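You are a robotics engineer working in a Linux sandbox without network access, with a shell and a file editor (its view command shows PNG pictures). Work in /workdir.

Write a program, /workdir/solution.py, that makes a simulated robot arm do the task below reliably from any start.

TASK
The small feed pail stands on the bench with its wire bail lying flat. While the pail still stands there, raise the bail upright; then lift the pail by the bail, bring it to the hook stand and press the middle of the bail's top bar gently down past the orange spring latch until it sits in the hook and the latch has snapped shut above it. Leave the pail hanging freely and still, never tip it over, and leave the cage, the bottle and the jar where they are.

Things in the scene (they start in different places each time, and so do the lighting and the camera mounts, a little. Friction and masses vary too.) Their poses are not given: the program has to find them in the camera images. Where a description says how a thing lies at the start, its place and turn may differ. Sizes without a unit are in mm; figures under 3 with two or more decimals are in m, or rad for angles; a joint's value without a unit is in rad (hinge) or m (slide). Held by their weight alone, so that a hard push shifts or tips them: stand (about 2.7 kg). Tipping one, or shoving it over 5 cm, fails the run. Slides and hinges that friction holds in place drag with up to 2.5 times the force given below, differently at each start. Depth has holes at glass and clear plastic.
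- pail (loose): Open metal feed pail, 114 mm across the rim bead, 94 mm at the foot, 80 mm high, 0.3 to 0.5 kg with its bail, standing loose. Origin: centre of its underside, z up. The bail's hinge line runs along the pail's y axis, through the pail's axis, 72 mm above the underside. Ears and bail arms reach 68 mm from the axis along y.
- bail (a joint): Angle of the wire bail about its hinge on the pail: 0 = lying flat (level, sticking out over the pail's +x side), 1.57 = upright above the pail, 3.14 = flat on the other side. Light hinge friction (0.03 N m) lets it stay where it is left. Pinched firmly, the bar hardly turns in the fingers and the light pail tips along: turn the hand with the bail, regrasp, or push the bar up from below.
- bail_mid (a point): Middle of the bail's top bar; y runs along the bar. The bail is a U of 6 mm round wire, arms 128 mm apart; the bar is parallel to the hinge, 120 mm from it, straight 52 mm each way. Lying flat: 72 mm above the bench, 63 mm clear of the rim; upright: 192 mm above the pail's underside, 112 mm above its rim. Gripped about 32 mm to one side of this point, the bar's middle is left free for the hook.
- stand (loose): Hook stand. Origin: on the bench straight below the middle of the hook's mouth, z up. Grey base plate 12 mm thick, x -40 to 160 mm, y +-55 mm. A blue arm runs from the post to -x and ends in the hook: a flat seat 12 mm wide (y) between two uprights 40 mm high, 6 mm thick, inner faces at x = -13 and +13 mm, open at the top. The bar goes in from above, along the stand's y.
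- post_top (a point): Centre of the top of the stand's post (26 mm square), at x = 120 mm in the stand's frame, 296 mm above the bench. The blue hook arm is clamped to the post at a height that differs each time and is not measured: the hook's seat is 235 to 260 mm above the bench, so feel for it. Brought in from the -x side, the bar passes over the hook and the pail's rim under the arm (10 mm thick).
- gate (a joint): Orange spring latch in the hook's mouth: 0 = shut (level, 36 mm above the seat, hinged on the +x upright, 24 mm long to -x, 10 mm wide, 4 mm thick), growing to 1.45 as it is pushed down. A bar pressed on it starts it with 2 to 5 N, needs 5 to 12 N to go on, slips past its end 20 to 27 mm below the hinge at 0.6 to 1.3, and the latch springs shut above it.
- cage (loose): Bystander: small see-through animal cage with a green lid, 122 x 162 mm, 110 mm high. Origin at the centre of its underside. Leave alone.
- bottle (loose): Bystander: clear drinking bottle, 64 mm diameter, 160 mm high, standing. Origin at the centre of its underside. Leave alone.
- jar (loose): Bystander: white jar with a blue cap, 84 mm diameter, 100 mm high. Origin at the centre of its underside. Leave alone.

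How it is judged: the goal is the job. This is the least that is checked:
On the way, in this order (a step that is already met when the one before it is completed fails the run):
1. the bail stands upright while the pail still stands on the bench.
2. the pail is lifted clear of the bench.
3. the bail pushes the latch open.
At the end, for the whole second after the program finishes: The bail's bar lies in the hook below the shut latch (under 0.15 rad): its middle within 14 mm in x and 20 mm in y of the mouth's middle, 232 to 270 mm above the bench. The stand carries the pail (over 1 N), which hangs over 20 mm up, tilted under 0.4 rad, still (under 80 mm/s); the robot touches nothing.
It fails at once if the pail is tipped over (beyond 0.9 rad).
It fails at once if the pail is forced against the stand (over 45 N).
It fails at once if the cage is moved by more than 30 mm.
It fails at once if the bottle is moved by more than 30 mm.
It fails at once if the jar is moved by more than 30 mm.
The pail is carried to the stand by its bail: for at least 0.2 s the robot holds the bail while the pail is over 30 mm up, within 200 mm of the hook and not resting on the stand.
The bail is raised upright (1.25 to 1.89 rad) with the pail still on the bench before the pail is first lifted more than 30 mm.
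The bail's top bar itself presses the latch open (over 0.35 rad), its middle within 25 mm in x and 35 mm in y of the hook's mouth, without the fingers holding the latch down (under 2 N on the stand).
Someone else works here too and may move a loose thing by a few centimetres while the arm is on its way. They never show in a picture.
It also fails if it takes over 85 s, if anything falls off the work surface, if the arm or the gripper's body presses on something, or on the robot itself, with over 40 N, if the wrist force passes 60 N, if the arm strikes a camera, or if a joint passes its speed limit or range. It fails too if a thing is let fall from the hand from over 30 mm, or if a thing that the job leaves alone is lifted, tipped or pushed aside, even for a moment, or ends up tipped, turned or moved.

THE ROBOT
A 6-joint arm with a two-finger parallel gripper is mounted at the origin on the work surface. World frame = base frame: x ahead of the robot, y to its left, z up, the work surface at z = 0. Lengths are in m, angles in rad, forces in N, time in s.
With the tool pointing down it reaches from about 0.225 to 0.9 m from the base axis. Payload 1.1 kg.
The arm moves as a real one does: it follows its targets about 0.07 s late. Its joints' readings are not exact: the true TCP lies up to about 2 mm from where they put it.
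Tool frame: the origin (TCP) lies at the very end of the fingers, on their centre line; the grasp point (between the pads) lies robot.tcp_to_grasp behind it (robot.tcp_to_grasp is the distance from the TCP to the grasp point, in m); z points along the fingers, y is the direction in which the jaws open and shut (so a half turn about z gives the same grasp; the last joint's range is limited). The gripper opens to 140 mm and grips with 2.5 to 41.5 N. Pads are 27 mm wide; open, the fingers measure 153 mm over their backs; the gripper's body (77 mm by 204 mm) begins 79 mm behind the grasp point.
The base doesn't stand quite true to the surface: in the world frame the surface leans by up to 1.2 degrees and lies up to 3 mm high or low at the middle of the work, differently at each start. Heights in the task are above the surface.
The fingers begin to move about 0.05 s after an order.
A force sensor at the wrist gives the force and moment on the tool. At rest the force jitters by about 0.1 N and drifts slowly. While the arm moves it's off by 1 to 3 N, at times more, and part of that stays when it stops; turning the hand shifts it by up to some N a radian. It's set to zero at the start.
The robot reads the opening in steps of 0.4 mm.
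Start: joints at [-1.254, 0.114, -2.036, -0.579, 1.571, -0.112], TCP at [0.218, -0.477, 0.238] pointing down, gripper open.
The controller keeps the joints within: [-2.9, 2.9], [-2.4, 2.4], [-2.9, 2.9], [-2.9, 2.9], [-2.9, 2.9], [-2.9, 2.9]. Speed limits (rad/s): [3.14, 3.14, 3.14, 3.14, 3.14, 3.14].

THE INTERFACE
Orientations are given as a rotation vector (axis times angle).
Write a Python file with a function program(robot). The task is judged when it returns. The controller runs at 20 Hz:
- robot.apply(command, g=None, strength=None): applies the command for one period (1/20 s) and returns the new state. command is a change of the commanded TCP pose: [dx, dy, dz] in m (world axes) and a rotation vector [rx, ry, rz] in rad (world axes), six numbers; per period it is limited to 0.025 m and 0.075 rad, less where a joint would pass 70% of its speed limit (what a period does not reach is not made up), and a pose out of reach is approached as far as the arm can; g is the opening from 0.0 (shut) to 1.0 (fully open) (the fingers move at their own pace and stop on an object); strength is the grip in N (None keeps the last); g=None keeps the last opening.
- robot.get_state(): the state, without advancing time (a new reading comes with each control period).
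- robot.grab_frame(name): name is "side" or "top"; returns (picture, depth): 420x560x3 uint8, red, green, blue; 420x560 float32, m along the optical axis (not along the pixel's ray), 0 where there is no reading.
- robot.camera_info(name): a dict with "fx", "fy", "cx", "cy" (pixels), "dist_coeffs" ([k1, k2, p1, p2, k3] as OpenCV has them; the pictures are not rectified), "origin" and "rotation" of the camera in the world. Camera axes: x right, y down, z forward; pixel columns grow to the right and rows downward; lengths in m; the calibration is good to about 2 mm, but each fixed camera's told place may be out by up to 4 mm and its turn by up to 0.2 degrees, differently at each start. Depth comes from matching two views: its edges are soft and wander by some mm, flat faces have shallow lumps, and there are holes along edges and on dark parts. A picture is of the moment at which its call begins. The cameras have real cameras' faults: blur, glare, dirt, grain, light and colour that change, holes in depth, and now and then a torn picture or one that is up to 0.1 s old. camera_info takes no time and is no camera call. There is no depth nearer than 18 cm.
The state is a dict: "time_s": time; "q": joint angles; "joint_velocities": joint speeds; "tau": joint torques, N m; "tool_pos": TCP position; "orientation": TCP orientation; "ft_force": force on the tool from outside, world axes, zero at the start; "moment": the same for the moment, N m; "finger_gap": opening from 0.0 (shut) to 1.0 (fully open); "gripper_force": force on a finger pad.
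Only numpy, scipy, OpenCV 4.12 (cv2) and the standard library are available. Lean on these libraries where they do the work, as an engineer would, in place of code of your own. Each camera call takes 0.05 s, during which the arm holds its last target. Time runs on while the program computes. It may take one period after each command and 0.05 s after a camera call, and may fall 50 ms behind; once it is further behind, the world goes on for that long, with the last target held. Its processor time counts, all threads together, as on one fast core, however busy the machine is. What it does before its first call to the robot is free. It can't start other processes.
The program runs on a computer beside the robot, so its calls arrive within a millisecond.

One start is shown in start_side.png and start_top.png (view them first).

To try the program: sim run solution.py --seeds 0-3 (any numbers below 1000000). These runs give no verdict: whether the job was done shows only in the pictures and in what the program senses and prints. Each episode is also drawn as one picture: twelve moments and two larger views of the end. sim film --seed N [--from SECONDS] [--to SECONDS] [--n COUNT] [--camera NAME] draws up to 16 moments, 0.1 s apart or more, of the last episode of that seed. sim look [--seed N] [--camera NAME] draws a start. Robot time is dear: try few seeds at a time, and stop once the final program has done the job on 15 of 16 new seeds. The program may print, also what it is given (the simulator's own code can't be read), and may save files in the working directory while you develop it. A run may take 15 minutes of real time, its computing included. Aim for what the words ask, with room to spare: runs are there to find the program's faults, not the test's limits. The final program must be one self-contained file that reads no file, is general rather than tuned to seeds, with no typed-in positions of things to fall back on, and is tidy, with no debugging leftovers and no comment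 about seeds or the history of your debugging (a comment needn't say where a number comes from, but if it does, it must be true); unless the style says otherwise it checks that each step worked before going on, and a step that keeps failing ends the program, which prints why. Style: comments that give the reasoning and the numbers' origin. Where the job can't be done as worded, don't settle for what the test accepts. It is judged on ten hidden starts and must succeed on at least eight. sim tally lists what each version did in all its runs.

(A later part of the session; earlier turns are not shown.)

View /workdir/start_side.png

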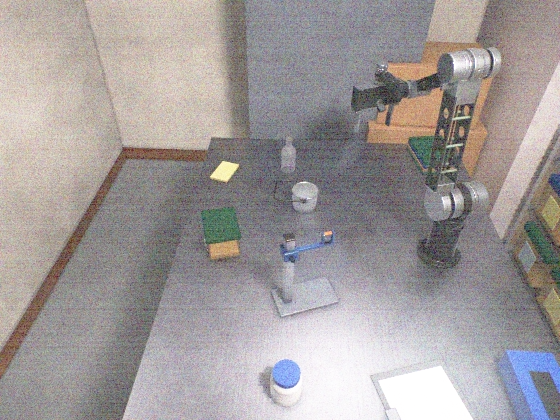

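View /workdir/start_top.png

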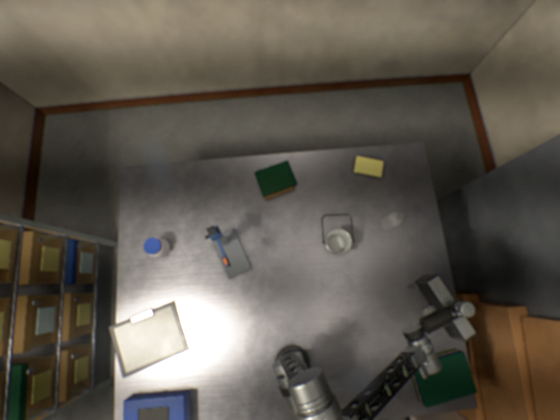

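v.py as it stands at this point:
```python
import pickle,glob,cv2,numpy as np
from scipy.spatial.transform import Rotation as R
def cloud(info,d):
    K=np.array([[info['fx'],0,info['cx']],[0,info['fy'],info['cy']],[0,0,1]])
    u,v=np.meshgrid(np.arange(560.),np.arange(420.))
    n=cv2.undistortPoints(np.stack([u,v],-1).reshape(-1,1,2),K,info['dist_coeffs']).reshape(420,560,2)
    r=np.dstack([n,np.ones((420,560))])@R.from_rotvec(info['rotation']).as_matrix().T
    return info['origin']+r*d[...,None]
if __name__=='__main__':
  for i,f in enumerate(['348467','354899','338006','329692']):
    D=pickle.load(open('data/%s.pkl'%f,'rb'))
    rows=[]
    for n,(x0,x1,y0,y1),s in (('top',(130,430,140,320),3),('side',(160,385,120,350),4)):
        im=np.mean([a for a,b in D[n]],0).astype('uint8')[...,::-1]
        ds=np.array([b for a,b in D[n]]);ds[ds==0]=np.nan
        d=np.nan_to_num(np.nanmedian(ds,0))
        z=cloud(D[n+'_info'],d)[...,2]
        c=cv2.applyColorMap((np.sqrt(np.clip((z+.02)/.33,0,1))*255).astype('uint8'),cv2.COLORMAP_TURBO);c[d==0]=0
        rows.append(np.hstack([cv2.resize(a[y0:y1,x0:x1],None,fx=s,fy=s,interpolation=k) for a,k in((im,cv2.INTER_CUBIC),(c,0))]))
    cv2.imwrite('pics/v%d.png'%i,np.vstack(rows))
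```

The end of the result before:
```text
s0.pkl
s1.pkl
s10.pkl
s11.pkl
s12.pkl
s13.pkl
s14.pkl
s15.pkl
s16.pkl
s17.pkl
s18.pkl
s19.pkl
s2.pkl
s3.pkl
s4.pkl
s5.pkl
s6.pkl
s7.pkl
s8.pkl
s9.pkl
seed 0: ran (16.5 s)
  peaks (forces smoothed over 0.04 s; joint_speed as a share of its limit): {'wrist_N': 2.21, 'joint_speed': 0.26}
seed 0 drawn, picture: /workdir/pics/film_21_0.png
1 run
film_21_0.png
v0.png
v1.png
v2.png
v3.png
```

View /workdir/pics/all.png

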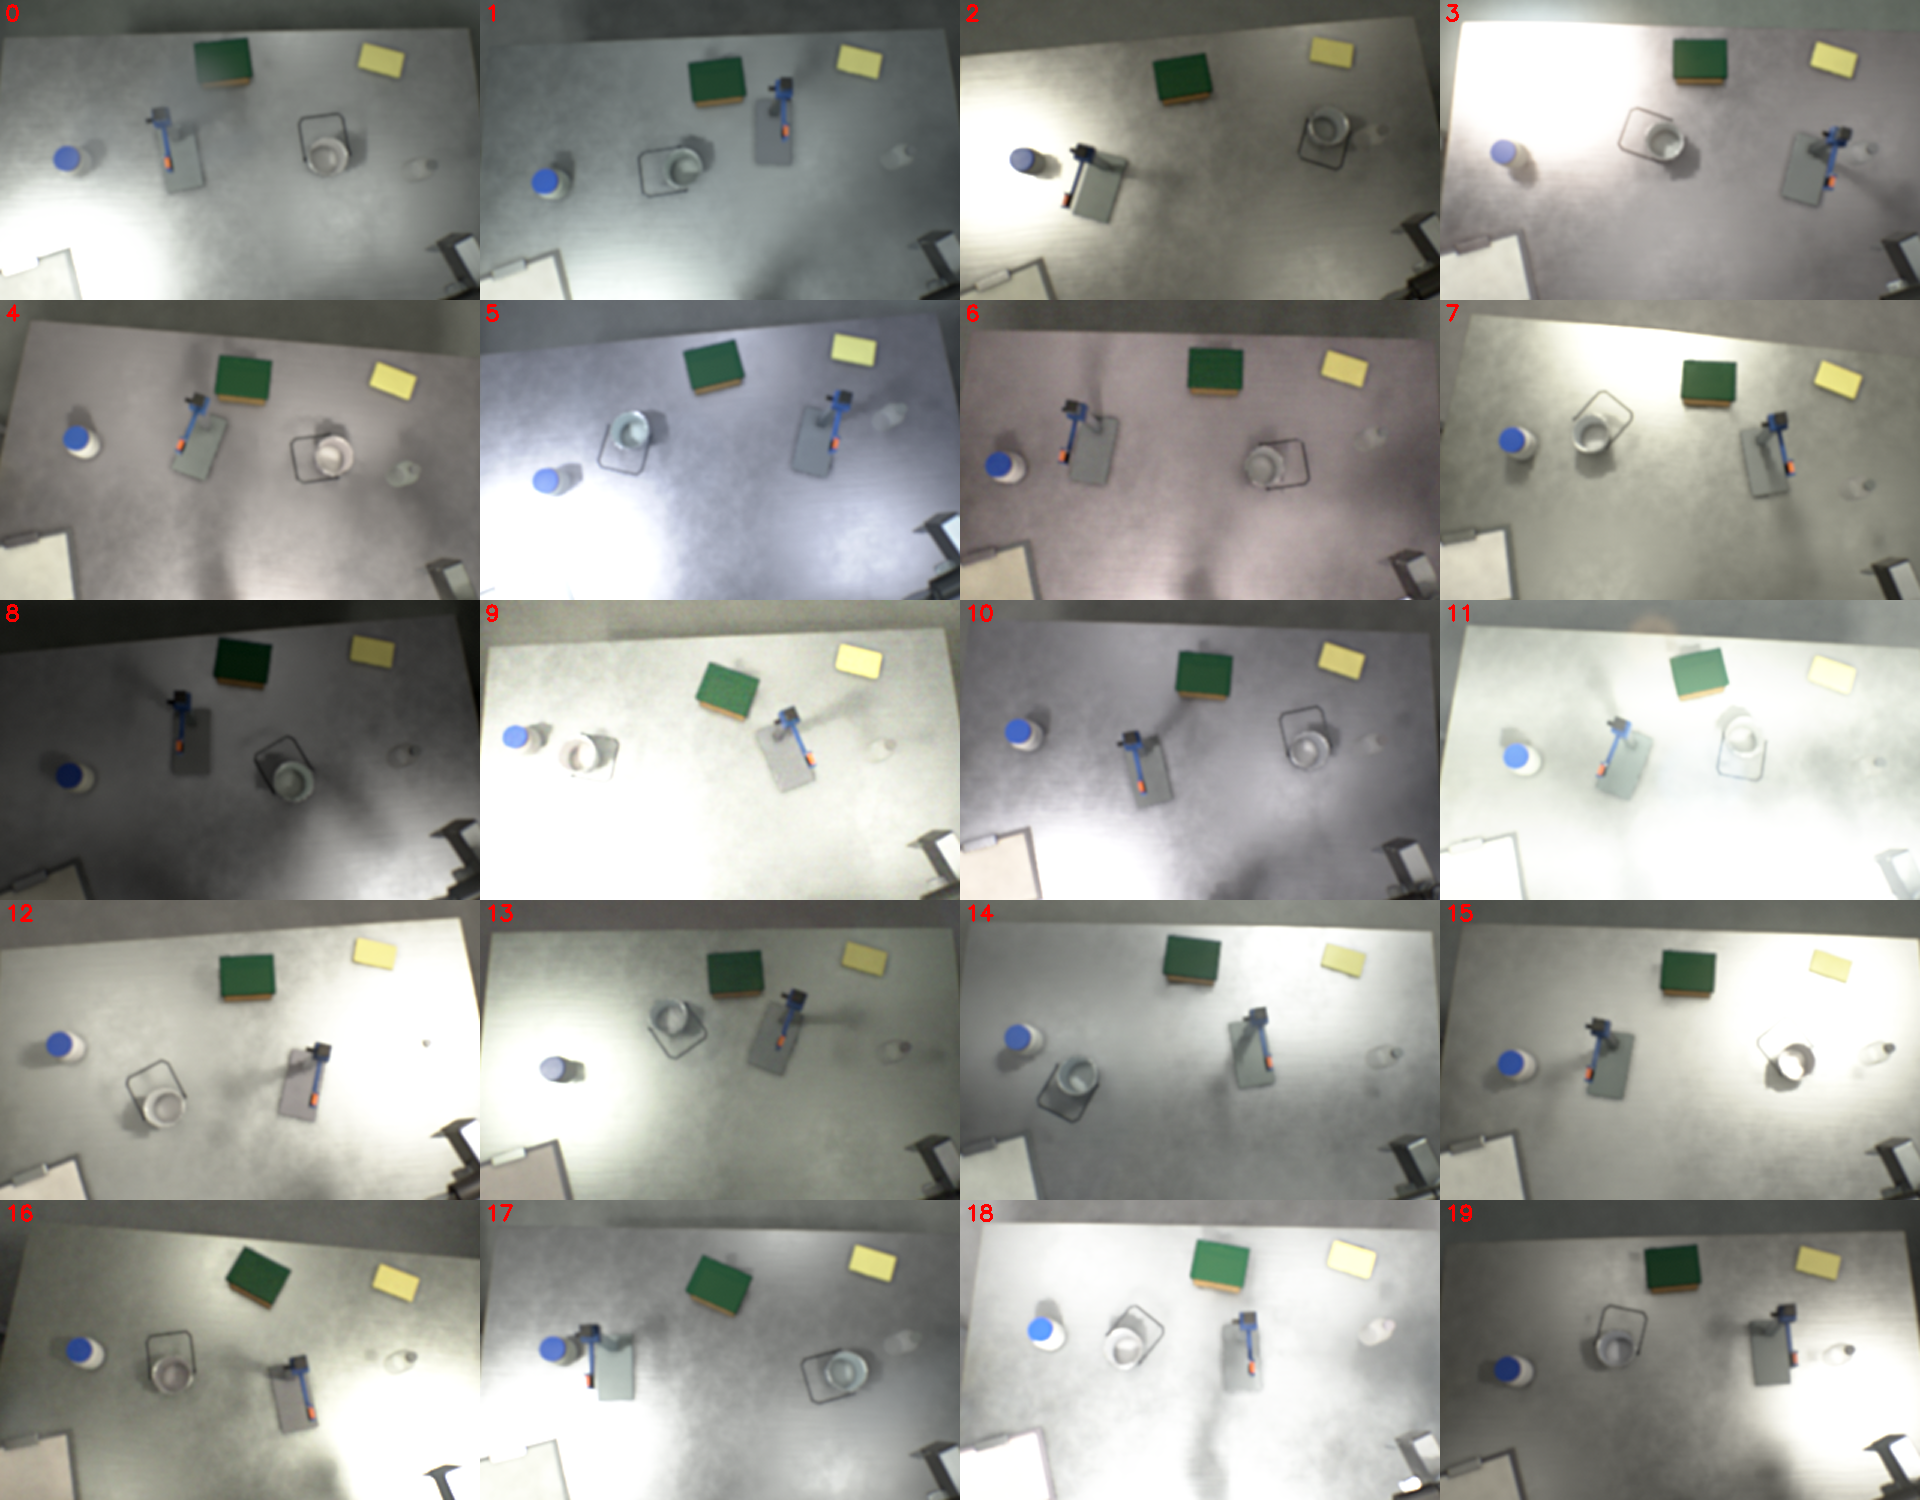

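View /workdir/pics/film_21_0.png

```bash
cd /workdir; cat > k.py <<'E'
import pickle,numpy as np,cv2
from scipy.spatial.transform import Rotation as R
from scipy.optimize import least_squares
np.set_printoptions(precision=3,suppress=True,linewidth=170)
L,F,I=pickle.load(open('data/motion.pk','rb'))
for s in L[::5]: print('%.2f'%s['time_s'],s['tool_pos'],s['q'],s['ft_force'],s['moment'],'%.3f %.2f'%(s['finger_gap'],s['gripper_force']))
for s in L[-60:]: print('%.2f'%s['time_s'],s['tool_pos']*1000,s['ft_force'],s['moment'])
T=[]
for s,f in F:
    T.append(np.vstack([np.mean([a for a,b in f[n]],0).astype('uint8')[...,::-1] for n in f]))
cv2.imwrite('pics/m.png',np.hstack(T))
from v import cloud
from scipy.spatial.transform import Rotation as R
im=np.full((900,1800,3),255,'uint8')
for k,(s,f) in enumerate(F):
  for n in f:
    d=np.median([b for a,b in f[n]],0);P=cloud(I[n],d)[d>0]
    Q=(P-s['tool_pos'])@R.from_rotvec(s['orientation']).as_matrix()
    Q=Q[(abs(Q[:,:2])<.15).all(1)&(Q[:,2]<.02)&(Q[:,2]>-.42)]
    for q in Q:
        for j in (0,1): cv2.circle(im,(int(150+600*k+300*j+q[j]*1000),int(850+q[2]*2000)),1,(0,0,255) if n=='side' else (255,0,0),-1)
for z in range(0,9):cv2.line(im,(0,850-z*100),(1800,850-z*100),(180,180,180))
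cv2.imwrite('pics/g.png',im)
E
python3 k.py
```

View /workdir/pics/m.png

View /workdir/pics/g.png

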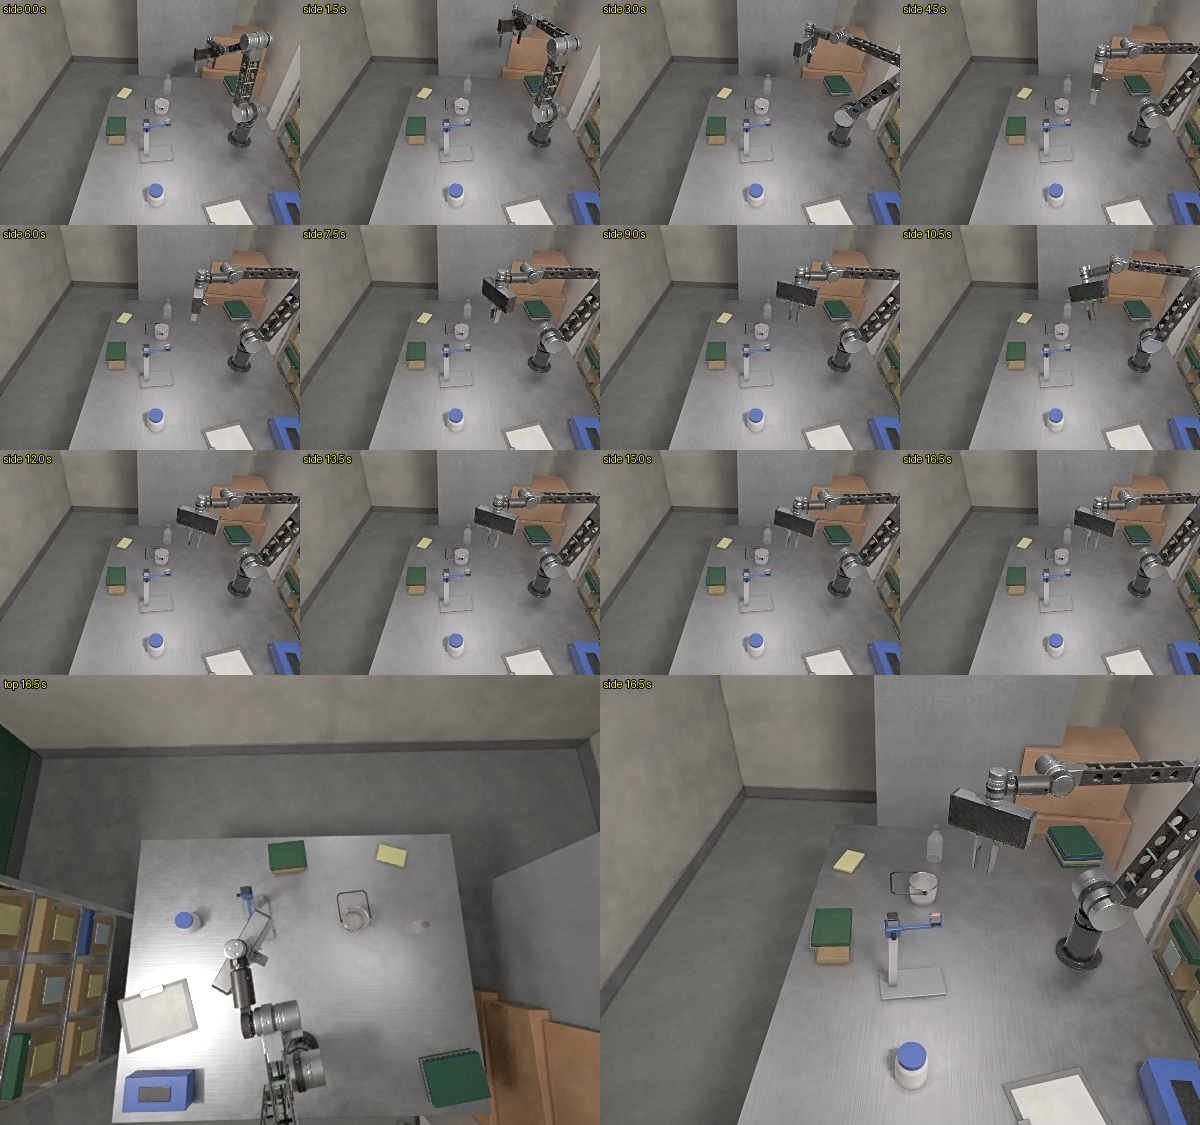

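```text
0.05 [ 0.218 -0.477  0.239] [-1.254  0.113 -2.035 -0.576  1.571 -0.112] [ 0.319 -0.283 -1.152] [-0.026 -0.007  0.   ] 1.001 0.00
0.30 [ 0.218 -0.478  0.277] [-1.254  0.066 -1.974 -0.47   1.571 -0.112] [-0.282  0.143  0.344] [-0.009  0.006  0.   ] 1.001 0.00
0.55 [ 0.218 -0.478  0.317] [-1.254  0.026 -1.901 -0.357  1.571 -0.112] [-0.127  0.161 -0.792] [-0.001 -0.004  0.006] 1.001 0.00
0.80 [ 0.218 -0.477  0.357] [-1.254 -0.002 -1.82  -0.247  1.571 -0.112] [-0.409  0.239 -0.279] [ 0.012 -0.007 -0.001] 1.001 0.00
1.05 [ 0.218 -0.477  0.397] [-1.254 -0.02  -1.73  -0.14   1.571 -0.112] [-0.113  0.058  0.025] [-0.002 -0.     0.008] 1.001 0.00
1.30 [ 0.218 -0.478  0.436] [-1.254 -0.028 -1.633 -0.036  1.571 -0.112] [-0.696  0.056  1.246] [0.022 0.019 0.006] 1.001 0.00
1.55 [ 0.218 -0.477  0.439] [-1.254 -0.029 -1.626 -0.028  1.571 -0.112] [ 0.013  0.015 -0.092] [ 0.006 -0.002  0.001] 1.001 0.00
1.80 [ 0.223 -0.459  0.436] [-1.234 -0.06  -1.662 -0.026  1.571 -0.124] [-0.611 -0.173 -0.798] [-0.046  0.011 -0.001] 1.001 0.00
2.05 [ 0.238 -0.397  0.438] [-1.158 -0.172 -1.755 -0.011  1.571 -0.149] [0.734 0.065 0.083] [ 0.006 -0.005 -0.007] 1.001 0.00
2.30 [ 0.253 -0.337  0.438] [-1.066 -0.27  -1.828  0.014  1.571 -0.157] [-0.27   0.679  0.482] [ 0.008  0.01  -0.006] 1.001 0.00
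2.55 [ 0.268 -0.277  0.438] [-0.954 -0.357 -1.884  0.044  1.571 -0.146] [-0.42  -0.051 -0.098] [ 0.001  0.014 -0.005] 1.001 0.00
2.80 [ 0.283 -0.217  0.438] [-0.819 -0.427 -1.923  0.075  1.571 -0.111] [ 0.295 -0.037 -0.811] [-0.     0.006 -0.002] 1.001 0.00
3.05 [ 0.298 -0.157  0.438] [-0.66  -0.476 -1.948  0.1    1.571 -0.051] [-0.553 -0.73   0.7  ] [-0.008  0.013  0.006] 1.001 0.00
3.30 [ 0.313 -0.097  0.438] [-0.48  -0.499 -1.958  0.112  1.571  0.028] [-0.315 -0.483 -0.235] [-0.001  0.023  0.   ] 1.001 0.00
3.55 [ 0.327 -0.037  0.437] [-0.291 -0.494 -1.958  0.111  1.571  0.117] [-0.164 -0.805 -0.778] [ 0.013  0.026 -0.002] 1.001 0.00
3.80 [0.342 0.023 0.437] [-0.105 -0.46  -1.942  0.093  1.571  0.203] [-0.242 -0.496  0.375] [0.004 0.005 0.005] 1.001 0.00
4.05 [0.357 0.083 0.437] [ 0.067 -0.402 -1.911  0.065  1.571  0.275] [-0.485 -0.368  0.138] [ 0.01   0.012 -0.004] 1.001 0.00
4.30 [0.367 0.123 0.436] [ 0.171 -0.349 -1.882  0.044  1.571  0.311] [-0.648 -0.225 -0.262] [ 0.011  0.018 -0.005] 1.001 0.00
4.85 [0.368 0.122 0.439] [ 0.169 -0.352 -1.88   0.042  1.571  0.311] [-0.662 -0.367 -0.16 ] [-0.003  0.018  0.009] 0.965 0.00
5.10 [0.368 0.122 0.439] [ 0.169 -0.351 -1.88   0.042  1.571  0.311] [-0.732 -0.243 -0.159] [0.01  0.028 0.011] 0.599 0.00
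5.35 [0.368 0.122 0.439] [ 0.169 -0.351 -1.88   0.042  1.571  0.312] [-0.612 -0.02   0.165] [-0.002  0.035  0.018] 0.209 0.00
5.60 [0.368 0.122 0.439] [ 0.169 -0.351 -1.88   0.042  1.571  0.312] [-0.821 -0.432 -0.196] [0.008 0.028 0.007] 0.003 0.00
5.85 [0.368 0.122 0.439] [ 0.169 -0.351 -1.88   0.042  1.571  0.312] [-0.714 -0.26  -0.103] [0.008 0.032 0.012] 0.003 0.00
6.10 [0.368 0.122 0.439] [ 0.169 -0.351 -1.88   0.042  1.571  0.312] [-0.7   -0.062  0.039] [0.007 0.027 0.007] 0.003 0.00
6.65 [0.368 0.122 0.439] [ 0.169 -0.352 -1.88   0.042  1.571  0.305] [-0.538 -0.311 -0.236] [ 0.006  0.027 -0.012] 0.003 0.00
6.90 [0.368 0.122 0.439] [ 0.169 -0.351 -1.88   0.042  1.571  0.123] [-1.117 -0.409  0.708] [0.005 0.024 0.009] 0.239 0.00
7.15 [0.368 0.122 0.439] [ 0.169 -0.351 -1.88   0.042  1.571 -0.077] [-0.683 -0.092  0.382] [0.004 0.041 0.01 ] 0.250 0.00
7.40 [0.368 0.122 0.439] [ 0.169 -0.351 -1.88   0.042  1.571 -0.277] [-0.938 -0.425  0.422] [0.005 0.024 0.018] 0.250 0.00
7.65 [0.368 0.122 0.439] [ 0.169 -0.352 -1.88   0.042  1.571 -0.477] [-1.195 -0.897 -0.118] [-0.009  0.028  0.011] 0.250 0.00
7.90 [0.368 0.122 0.439] [ 0.169 -0.351 -1.88   0.042  1.571 -0.677] [-0.902 -0.366  0.197] [-0.     0.026  0.013] 0.250 0.00
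8.15 [0.368 0.122 0.439] [ 0.169 -0.351 -1.88   0.042  1.571 -0.87 ] [-1.126 -1.057 -0.024] [-0.003  0.041  0.021] 0.250 0.00
8.40 [0.368 0.122 0.439] [ 0.169 -0.352 -1.88   0.042  1.571 -0.888] [-0.851 -1.14  -0.037] [-0.01   0.034  0.016] 0.250 0.00
8.95 [0.369 0.123 0.439] [ 0.104 -0.367 -1.897  0.029  1.682 -0.956] [-1.549 -1.27  -0.178] [-0.094  0.026  0.018] 0.250 0.00
9.20 [0.369 0.123 0.44 ] [ 0.011 -0.386 -1.921  0.03   1.832 -1.048] [-0.688 -1.239 -0.192] [-0.196  0.027  0.016] 0.250 0.00
9.45 [0.369 0.123 0.44 ] [-0.079 -0.396 -1.942  0.057  1.98  -1.146] [-0.754 -0.816  0.147] [-0.285  0.038  0.026] 0.250 0.00
9.70 [0.369 0.122 0.439] [-0.098 -0.338 -1.872  0.189  2.008 -1.164] [-0.661 -0.885  0.011] [-0.321 -0.043  0.027] 0.250 0.00
9.95 [0.369 0.122 0.439] [-0.09  -0.249 -1.772  0.347  1.996 -1.153] [-1.015 -0.711  0.04 ] [-0.307 -0.146  0.027] 0.250 0.00
10.20 [0.369 0.122 0.439] [-0.085 -0.16  -1.677  0.498  1.986 -1.142] [-1.023 -0.676 -0.001] [-0.313 -0.224  0.024] 0.250 0.00
10.45 [0.369 0.123 0.438] [-0.085 -0.201 -1.721  0.426  1.99  -1.147] [-1.106 -0.489 -0.051] [-0.303 -0.172  0.032] 0.250 0.00
10.70 [0.369 0.123 0.439] [-0.091 -0.292 -1.819  0.272  2.001 -1.158] [-0.233 -1.114  0.421] [-0.315 -0.105  0.022] 0.250 0.00
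10.95 [0.369 0.123 0.439] [-0.099 -0.378 -1.921  0.111  2.014 -1.169] [-0.39  -1.145 -0.187] [-0.318  0.001  0.021] 0.250 0.00
11.20 [0.368 0.122 0.439] [-0.039 -0.396 -1.936  0.043  1.908 -1.097] [-1.07  -0.595 -0.342] [-0.257  0.032  0.03 ] 0.250 0.00
11.45 [0.368 0.122 0.439] [ 0.053 -0.381 -1.913  0.028  1.758 -1.003] [-0.859 -1.207 -0.526] [-0.145  0.034  0.021] 0.250 0.00
11.70 [0.368 0.122 0.439] [ 0.145 -0.359 -1.888  0.033  1.609 -0.912] [-0.955 -1.362  0.078] [-0.035  0.027  0.016] 0.250 0.00
11.95 [0.368 0.123 0.439] [ 0.17  -0.351 -1.88   0.04   1.571 -0.889] [-0.576 -1.076 -0.209] [-0.014  0.036  0.004] 0.250 0.00
12.20 [0.368 0.123 0.439] [ 0.17  -0.351 -1.88   0.041  1.571 -0.889] [-0.578 -1.026  0.039] [-0.019  0.028  0.004] 0.250 0.00
12.45 [0.37  0.122 0.438] [ 0.169 -0.346 -1.877  0.041  1.571 -0.889] [-1.023 -0.954  0.138] [-0.01   0.018  0.013] 0.250 0.00
12.70 [0.373 0.123 0.438] [ 0.168 -0.34  -1.874  0.038  1.571 -0.89 ] [-0.778 -1.019 -0.043] [-0.015  0.023  0.016] 0.250 0.00
12.95 [0.375 0.123 0.438] [ 0.167 -0.335 -1.87   0.036  1.571 -0.891] [-0.928 -1.053  0.026] [-0.016  0.034  0.015] 0.250 0.00
13.20 [0.378 0.123 0.438] [ 0.165 -0.329 -1.866  0.033  1.571 -0.892] [-0.803 -0.89   0.191] [-0.009  0.022  0.016] 0.250 0.00
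13.45 [0.378 0.123 0.438] [ 0.165 -0.327 -1.866  0.033  1.571 -0.893] [-1.001 -0.968  0.074] [-0.009  0.042  0.003] 0.250 0.00
13.70 [0.378 0.123 0.438] [ 0.165 -0.327 -1.866  0.033  1.571 -0.893] [-0.789 -0.979 -0.025] [-0.014  0.033  0.005] 0.250 0.00
13.95 [0.379 0.123 0.437] [ 0.165 -0.327 -1.869  0.028  1.571 -0.893] [-1.26  -0.921  0.145] [-0.009  0.039  0.012] 0.250 0.00
14.20 [0.378 0.123 0.434] [ 0.165 -0.327 -1.877  0.021  1.571 -0.893] [-0.748 -0.833  0.069] [-0.013  0.034  0.009] 0.250 0.00
14.45 [0.378 0.123 0.432] [ 0.165 -0.328 -1.884  0.015  1.571 -0.893] [-0.911 -0.996  0.043] [-0.015  0.028  0.015] 0.250 0.00
14.70 [0.378 0.123 0.429] [ 0.165 -0.328 -1.891  0.008  1.571 -0.893] [-0.728 -1.05   0.098] [0.    0.036 0.018] 0.250 0.00
14.95 [0.378 0.123 0.428] [ 0.165 -0.328 -1.892  0.007  1.571 -0.893] [-0.853 -0.963 -0.098] [-0.006  0.04   0.01 ] 0.250 0.00
15.20 [0.378 0.123 0.428] [ 0.165 -0.328 -1.892  0.007  1.571 -0.893] [-0.92  -1.087  0.015] [-0.011  0.02   0.023] 0.250 0.00
12.25 [368.197 122.598 438.644] [-0.726 -0.849 -0.03 ] [-0.015  0.041  0.003]
12.30 [368.474 122.59  438.67 ] [-0.953 -0.845 -0.165] [-0.023  0.031  0.02 ]
12.35 [368.9   122.543 438.608] [-0.615 -0.876 -0.114] [-0.005  0.051  0.008]
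12.40 [369.367 122.509 438.455] [-1.011 -0.836 -0.026] [-0.003  0.037  0.016]
12.45 [369.813 122.494 438.306] [-1.023 -0.954  0.138] [-0.01   0.018  0.013]
12.50 [370.298 122.475 438.189] [-0.725 -0.817 -0.003] [-0.018  0.038  0.025]
12.55 [370.894 122.488 438.234] [-0.782 -0.825  0.162] [-0.013  0.024  0.016]
12.60 [371.474 122.502 438.29 ] [-0.509 -0.808  0.123] [-0.009  0.022  0.023]
12.65 [372.018 122.506 438.301] [-0.732 -0.868  0.12 ] [-0.009  0.036  0.016]
12.70 [372.549 122.527 438.345] [-0.778 -1.019 -0.043] [-0.015  0.023  0.016]
12.75 [373.074 122.534 438.38 ] [-1.063 -1.025  0.18 ] [0.001 0.038 0.005]
12.80 [373.594 122.529 438.396] [-0.885 -0.746  0.085] [0.002 0.029 0.02 ]
12.85 [374.103 122.533 438.391] [-0.933 -0.928  0.034] [-0.004  0.02   0.016]
12.90 [374.62  122.537 438.41 ] [-0.786 -0.798  0.025] [0.001 0.032 0.008]
12.95 [375.128 122.55  438.411] [-0.928 -1.053  0.026] [-0.016  0.034  0.015]
13.00 [375.632 122.543 438.444] [-0.718 -1.135 -0.041] [-0.009  0.03   0.016]
13.05 [376.143 122.562 438.456] [-0.805 -1.085  0.05 ] [-0.012  0.052  0.023]
13.10 [376.637 122.566 438.449] [-0.75  -0.828 -0.172] [-0.012  0.031  0.012]
13.15 [377.152 122.548 438.449] [-0.605 -1.083 -0.001] [-0.002  0.035  0.001]
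13.20 [377.657 122.566 438.451] [-0.803 -0.89   0.191] [-0.009  0.022  0.016]
13.25 [378.117 122.559 438.427] [-0.732 -0.972  0.114] [-0.013  0.02   0.023]
13.30 [378.318 122.567 438.361] [-0.756 -1.145 -0.306] [-0.009  0.034  0.015]
13.35 [378.335 122.55  438.359] [-0.876 -1.038  0.094] [-0.011  0.034  0.005]
13.40 [378.351 122.553 438.362] [-0.946 -1.021 -0.029] [-0.022  0.03   0.004]
13.45 [378.354 122.555 438.348] [-1.001 -0.968  0.074] [-0.009  0.042  0.003]
13.50 [378.333 122.559 438.365] [-0.852 -1.04  -0.018] [-0.013  0.037  0.009]
13.55 [378.353 122.563 438.357] [-0.908 -1.034  0.   ] [-0.014  0.03   0.004]
13.60 [378.352 122.545 438.355] [-1.013 -1.085  0.031] [-0.011  0.046  0.006]
13.65 [378.349 122.539 438.393] [-0.907 -0.792 -0.04 ] [-0.009  0.036  0.006]
13.70 [378.342 122.519 438.365] [-0.789 -0.979 -0.025] [-0.014  0.033  0.005]
13.75 [378.359 122.543 438.367] [-1.163 -1.002 -0.006] [-0.001  0.043  0.002]
13.80 [378.592 122.578 438.529] [-1.129 -1.208  0.149] [-0.007  0.045  0.005]
13.85 [378.831 122.611 438.505] [-0.886 -0.965  0.238] [-0.014  0.038  0.013]
13.90 [378.828 122.607 438.018] [-1.05  -1.083  0.255] [-0.014  0.037  0.007]
13.95 [378.716 122.591 437.265] [-1.26  -0.921  0.145] [-0.009  0.039  0.012]
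14.00 [378.626 122.584 436.487] [-0.915 -0.767  0.264] [-0.012  0.051  0.014]
14.05 [378.552 122.556 435.799] [-1.086 -0.736  0.023] [-0.005  0.033  0.012]
14.10 [378.518 122.561 435.202] [-1.032 -0.775  0.413] [-0.017  0.034  0.018]
14.15 [378.473 122.561 434.578] [-0.95  -0.59   0.094] [-0.004  0.046  0.006]
14.20 [378.462 122.558 434.03 ] [-0.748 -0.833  0.069] [-0.013  0.034  0.009]
14.25 [378.443 122.543 433.485] [-0.868 -0.96   0.175] [-0.01   0.035  0.014]
14.30 [378.4   122.549 433.006] [-0.748 -0.786  0.131] [-0.012  0.047 -0.002]
14.35 [378.37  122.531 432.535] [-0.829 -1.011  0.157] [-0.001  0.036  0.006]
14.40 [378.351 122.547 432.065] [-0.651 -1.13  -0.052] [0.004 0.04  0.017]
14.45 [378.337 122.538 431.59 ] [-0.911 -0.996  0.043] [-0.015  0.028  0.015]
14.50 [378.322 122.521 431.087] [-0.783 -0.787  0.165] [-0.016  0.023  0.007]
14.55 [378.308 122.524 430.573] [-0.824 -0.954  0.116] [-0.009  0.028  0.   ]
14.60 [378.301 122.519 430.076] [-0.783 -0.77   0.166] [-0.008  0.034  0.009]
14.65 [378.31  122.516 429.566] [-0.894 -1.089  0.059] [-0.008  0.027  0.006]
14.70 [378.281 122.538 429.073] [-0.728 -1.05   0.098] [0.    0.036 0.018]
14.75 [378.275 122.518 428.594] [-0.893 -1.086 -0.005] [-0.009  0.031  0.014]
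14.80 [378.22  122.508 428.32 ] [-0.851 -1.049 -0.107] [-0.008  0.03   0.01 ]
14.85 [378.215 122.509 428.324] [-0.806 -1.096  0.124] [-0.013  0.026  0.007]
14.90 [378.243 122.508 428.337] [-0.916 -1.039  0.061] [-0.008  0.041  0.014]
14.95 [378.251 122.516 428.334] [-0.853 -0.963 -0.098] [-0.006  0.04   0.01 ]
15.00 [378.227 122.527 428.34 ] [-0.831 -1.004 -0.029] [-0.01   0.039  0.003]
15.05 [378.254 122.513 428.342] [-0.7   -1.021  0.132] [0.001 0.035 0.015]
15.10 [378.248 122.53  428.332] [-0.621 -0.851  0.064] [-0.009  0.03   0.012]
15.15 [378.241 122.524 428.316] [-0.999 -0.966 -0.03 ] [-0.006  0.028  0.016]
15.20 [378.252 122.511 428.333] [-0.92  -1.087  0.015] [-0.011  0.02   0.023]
```

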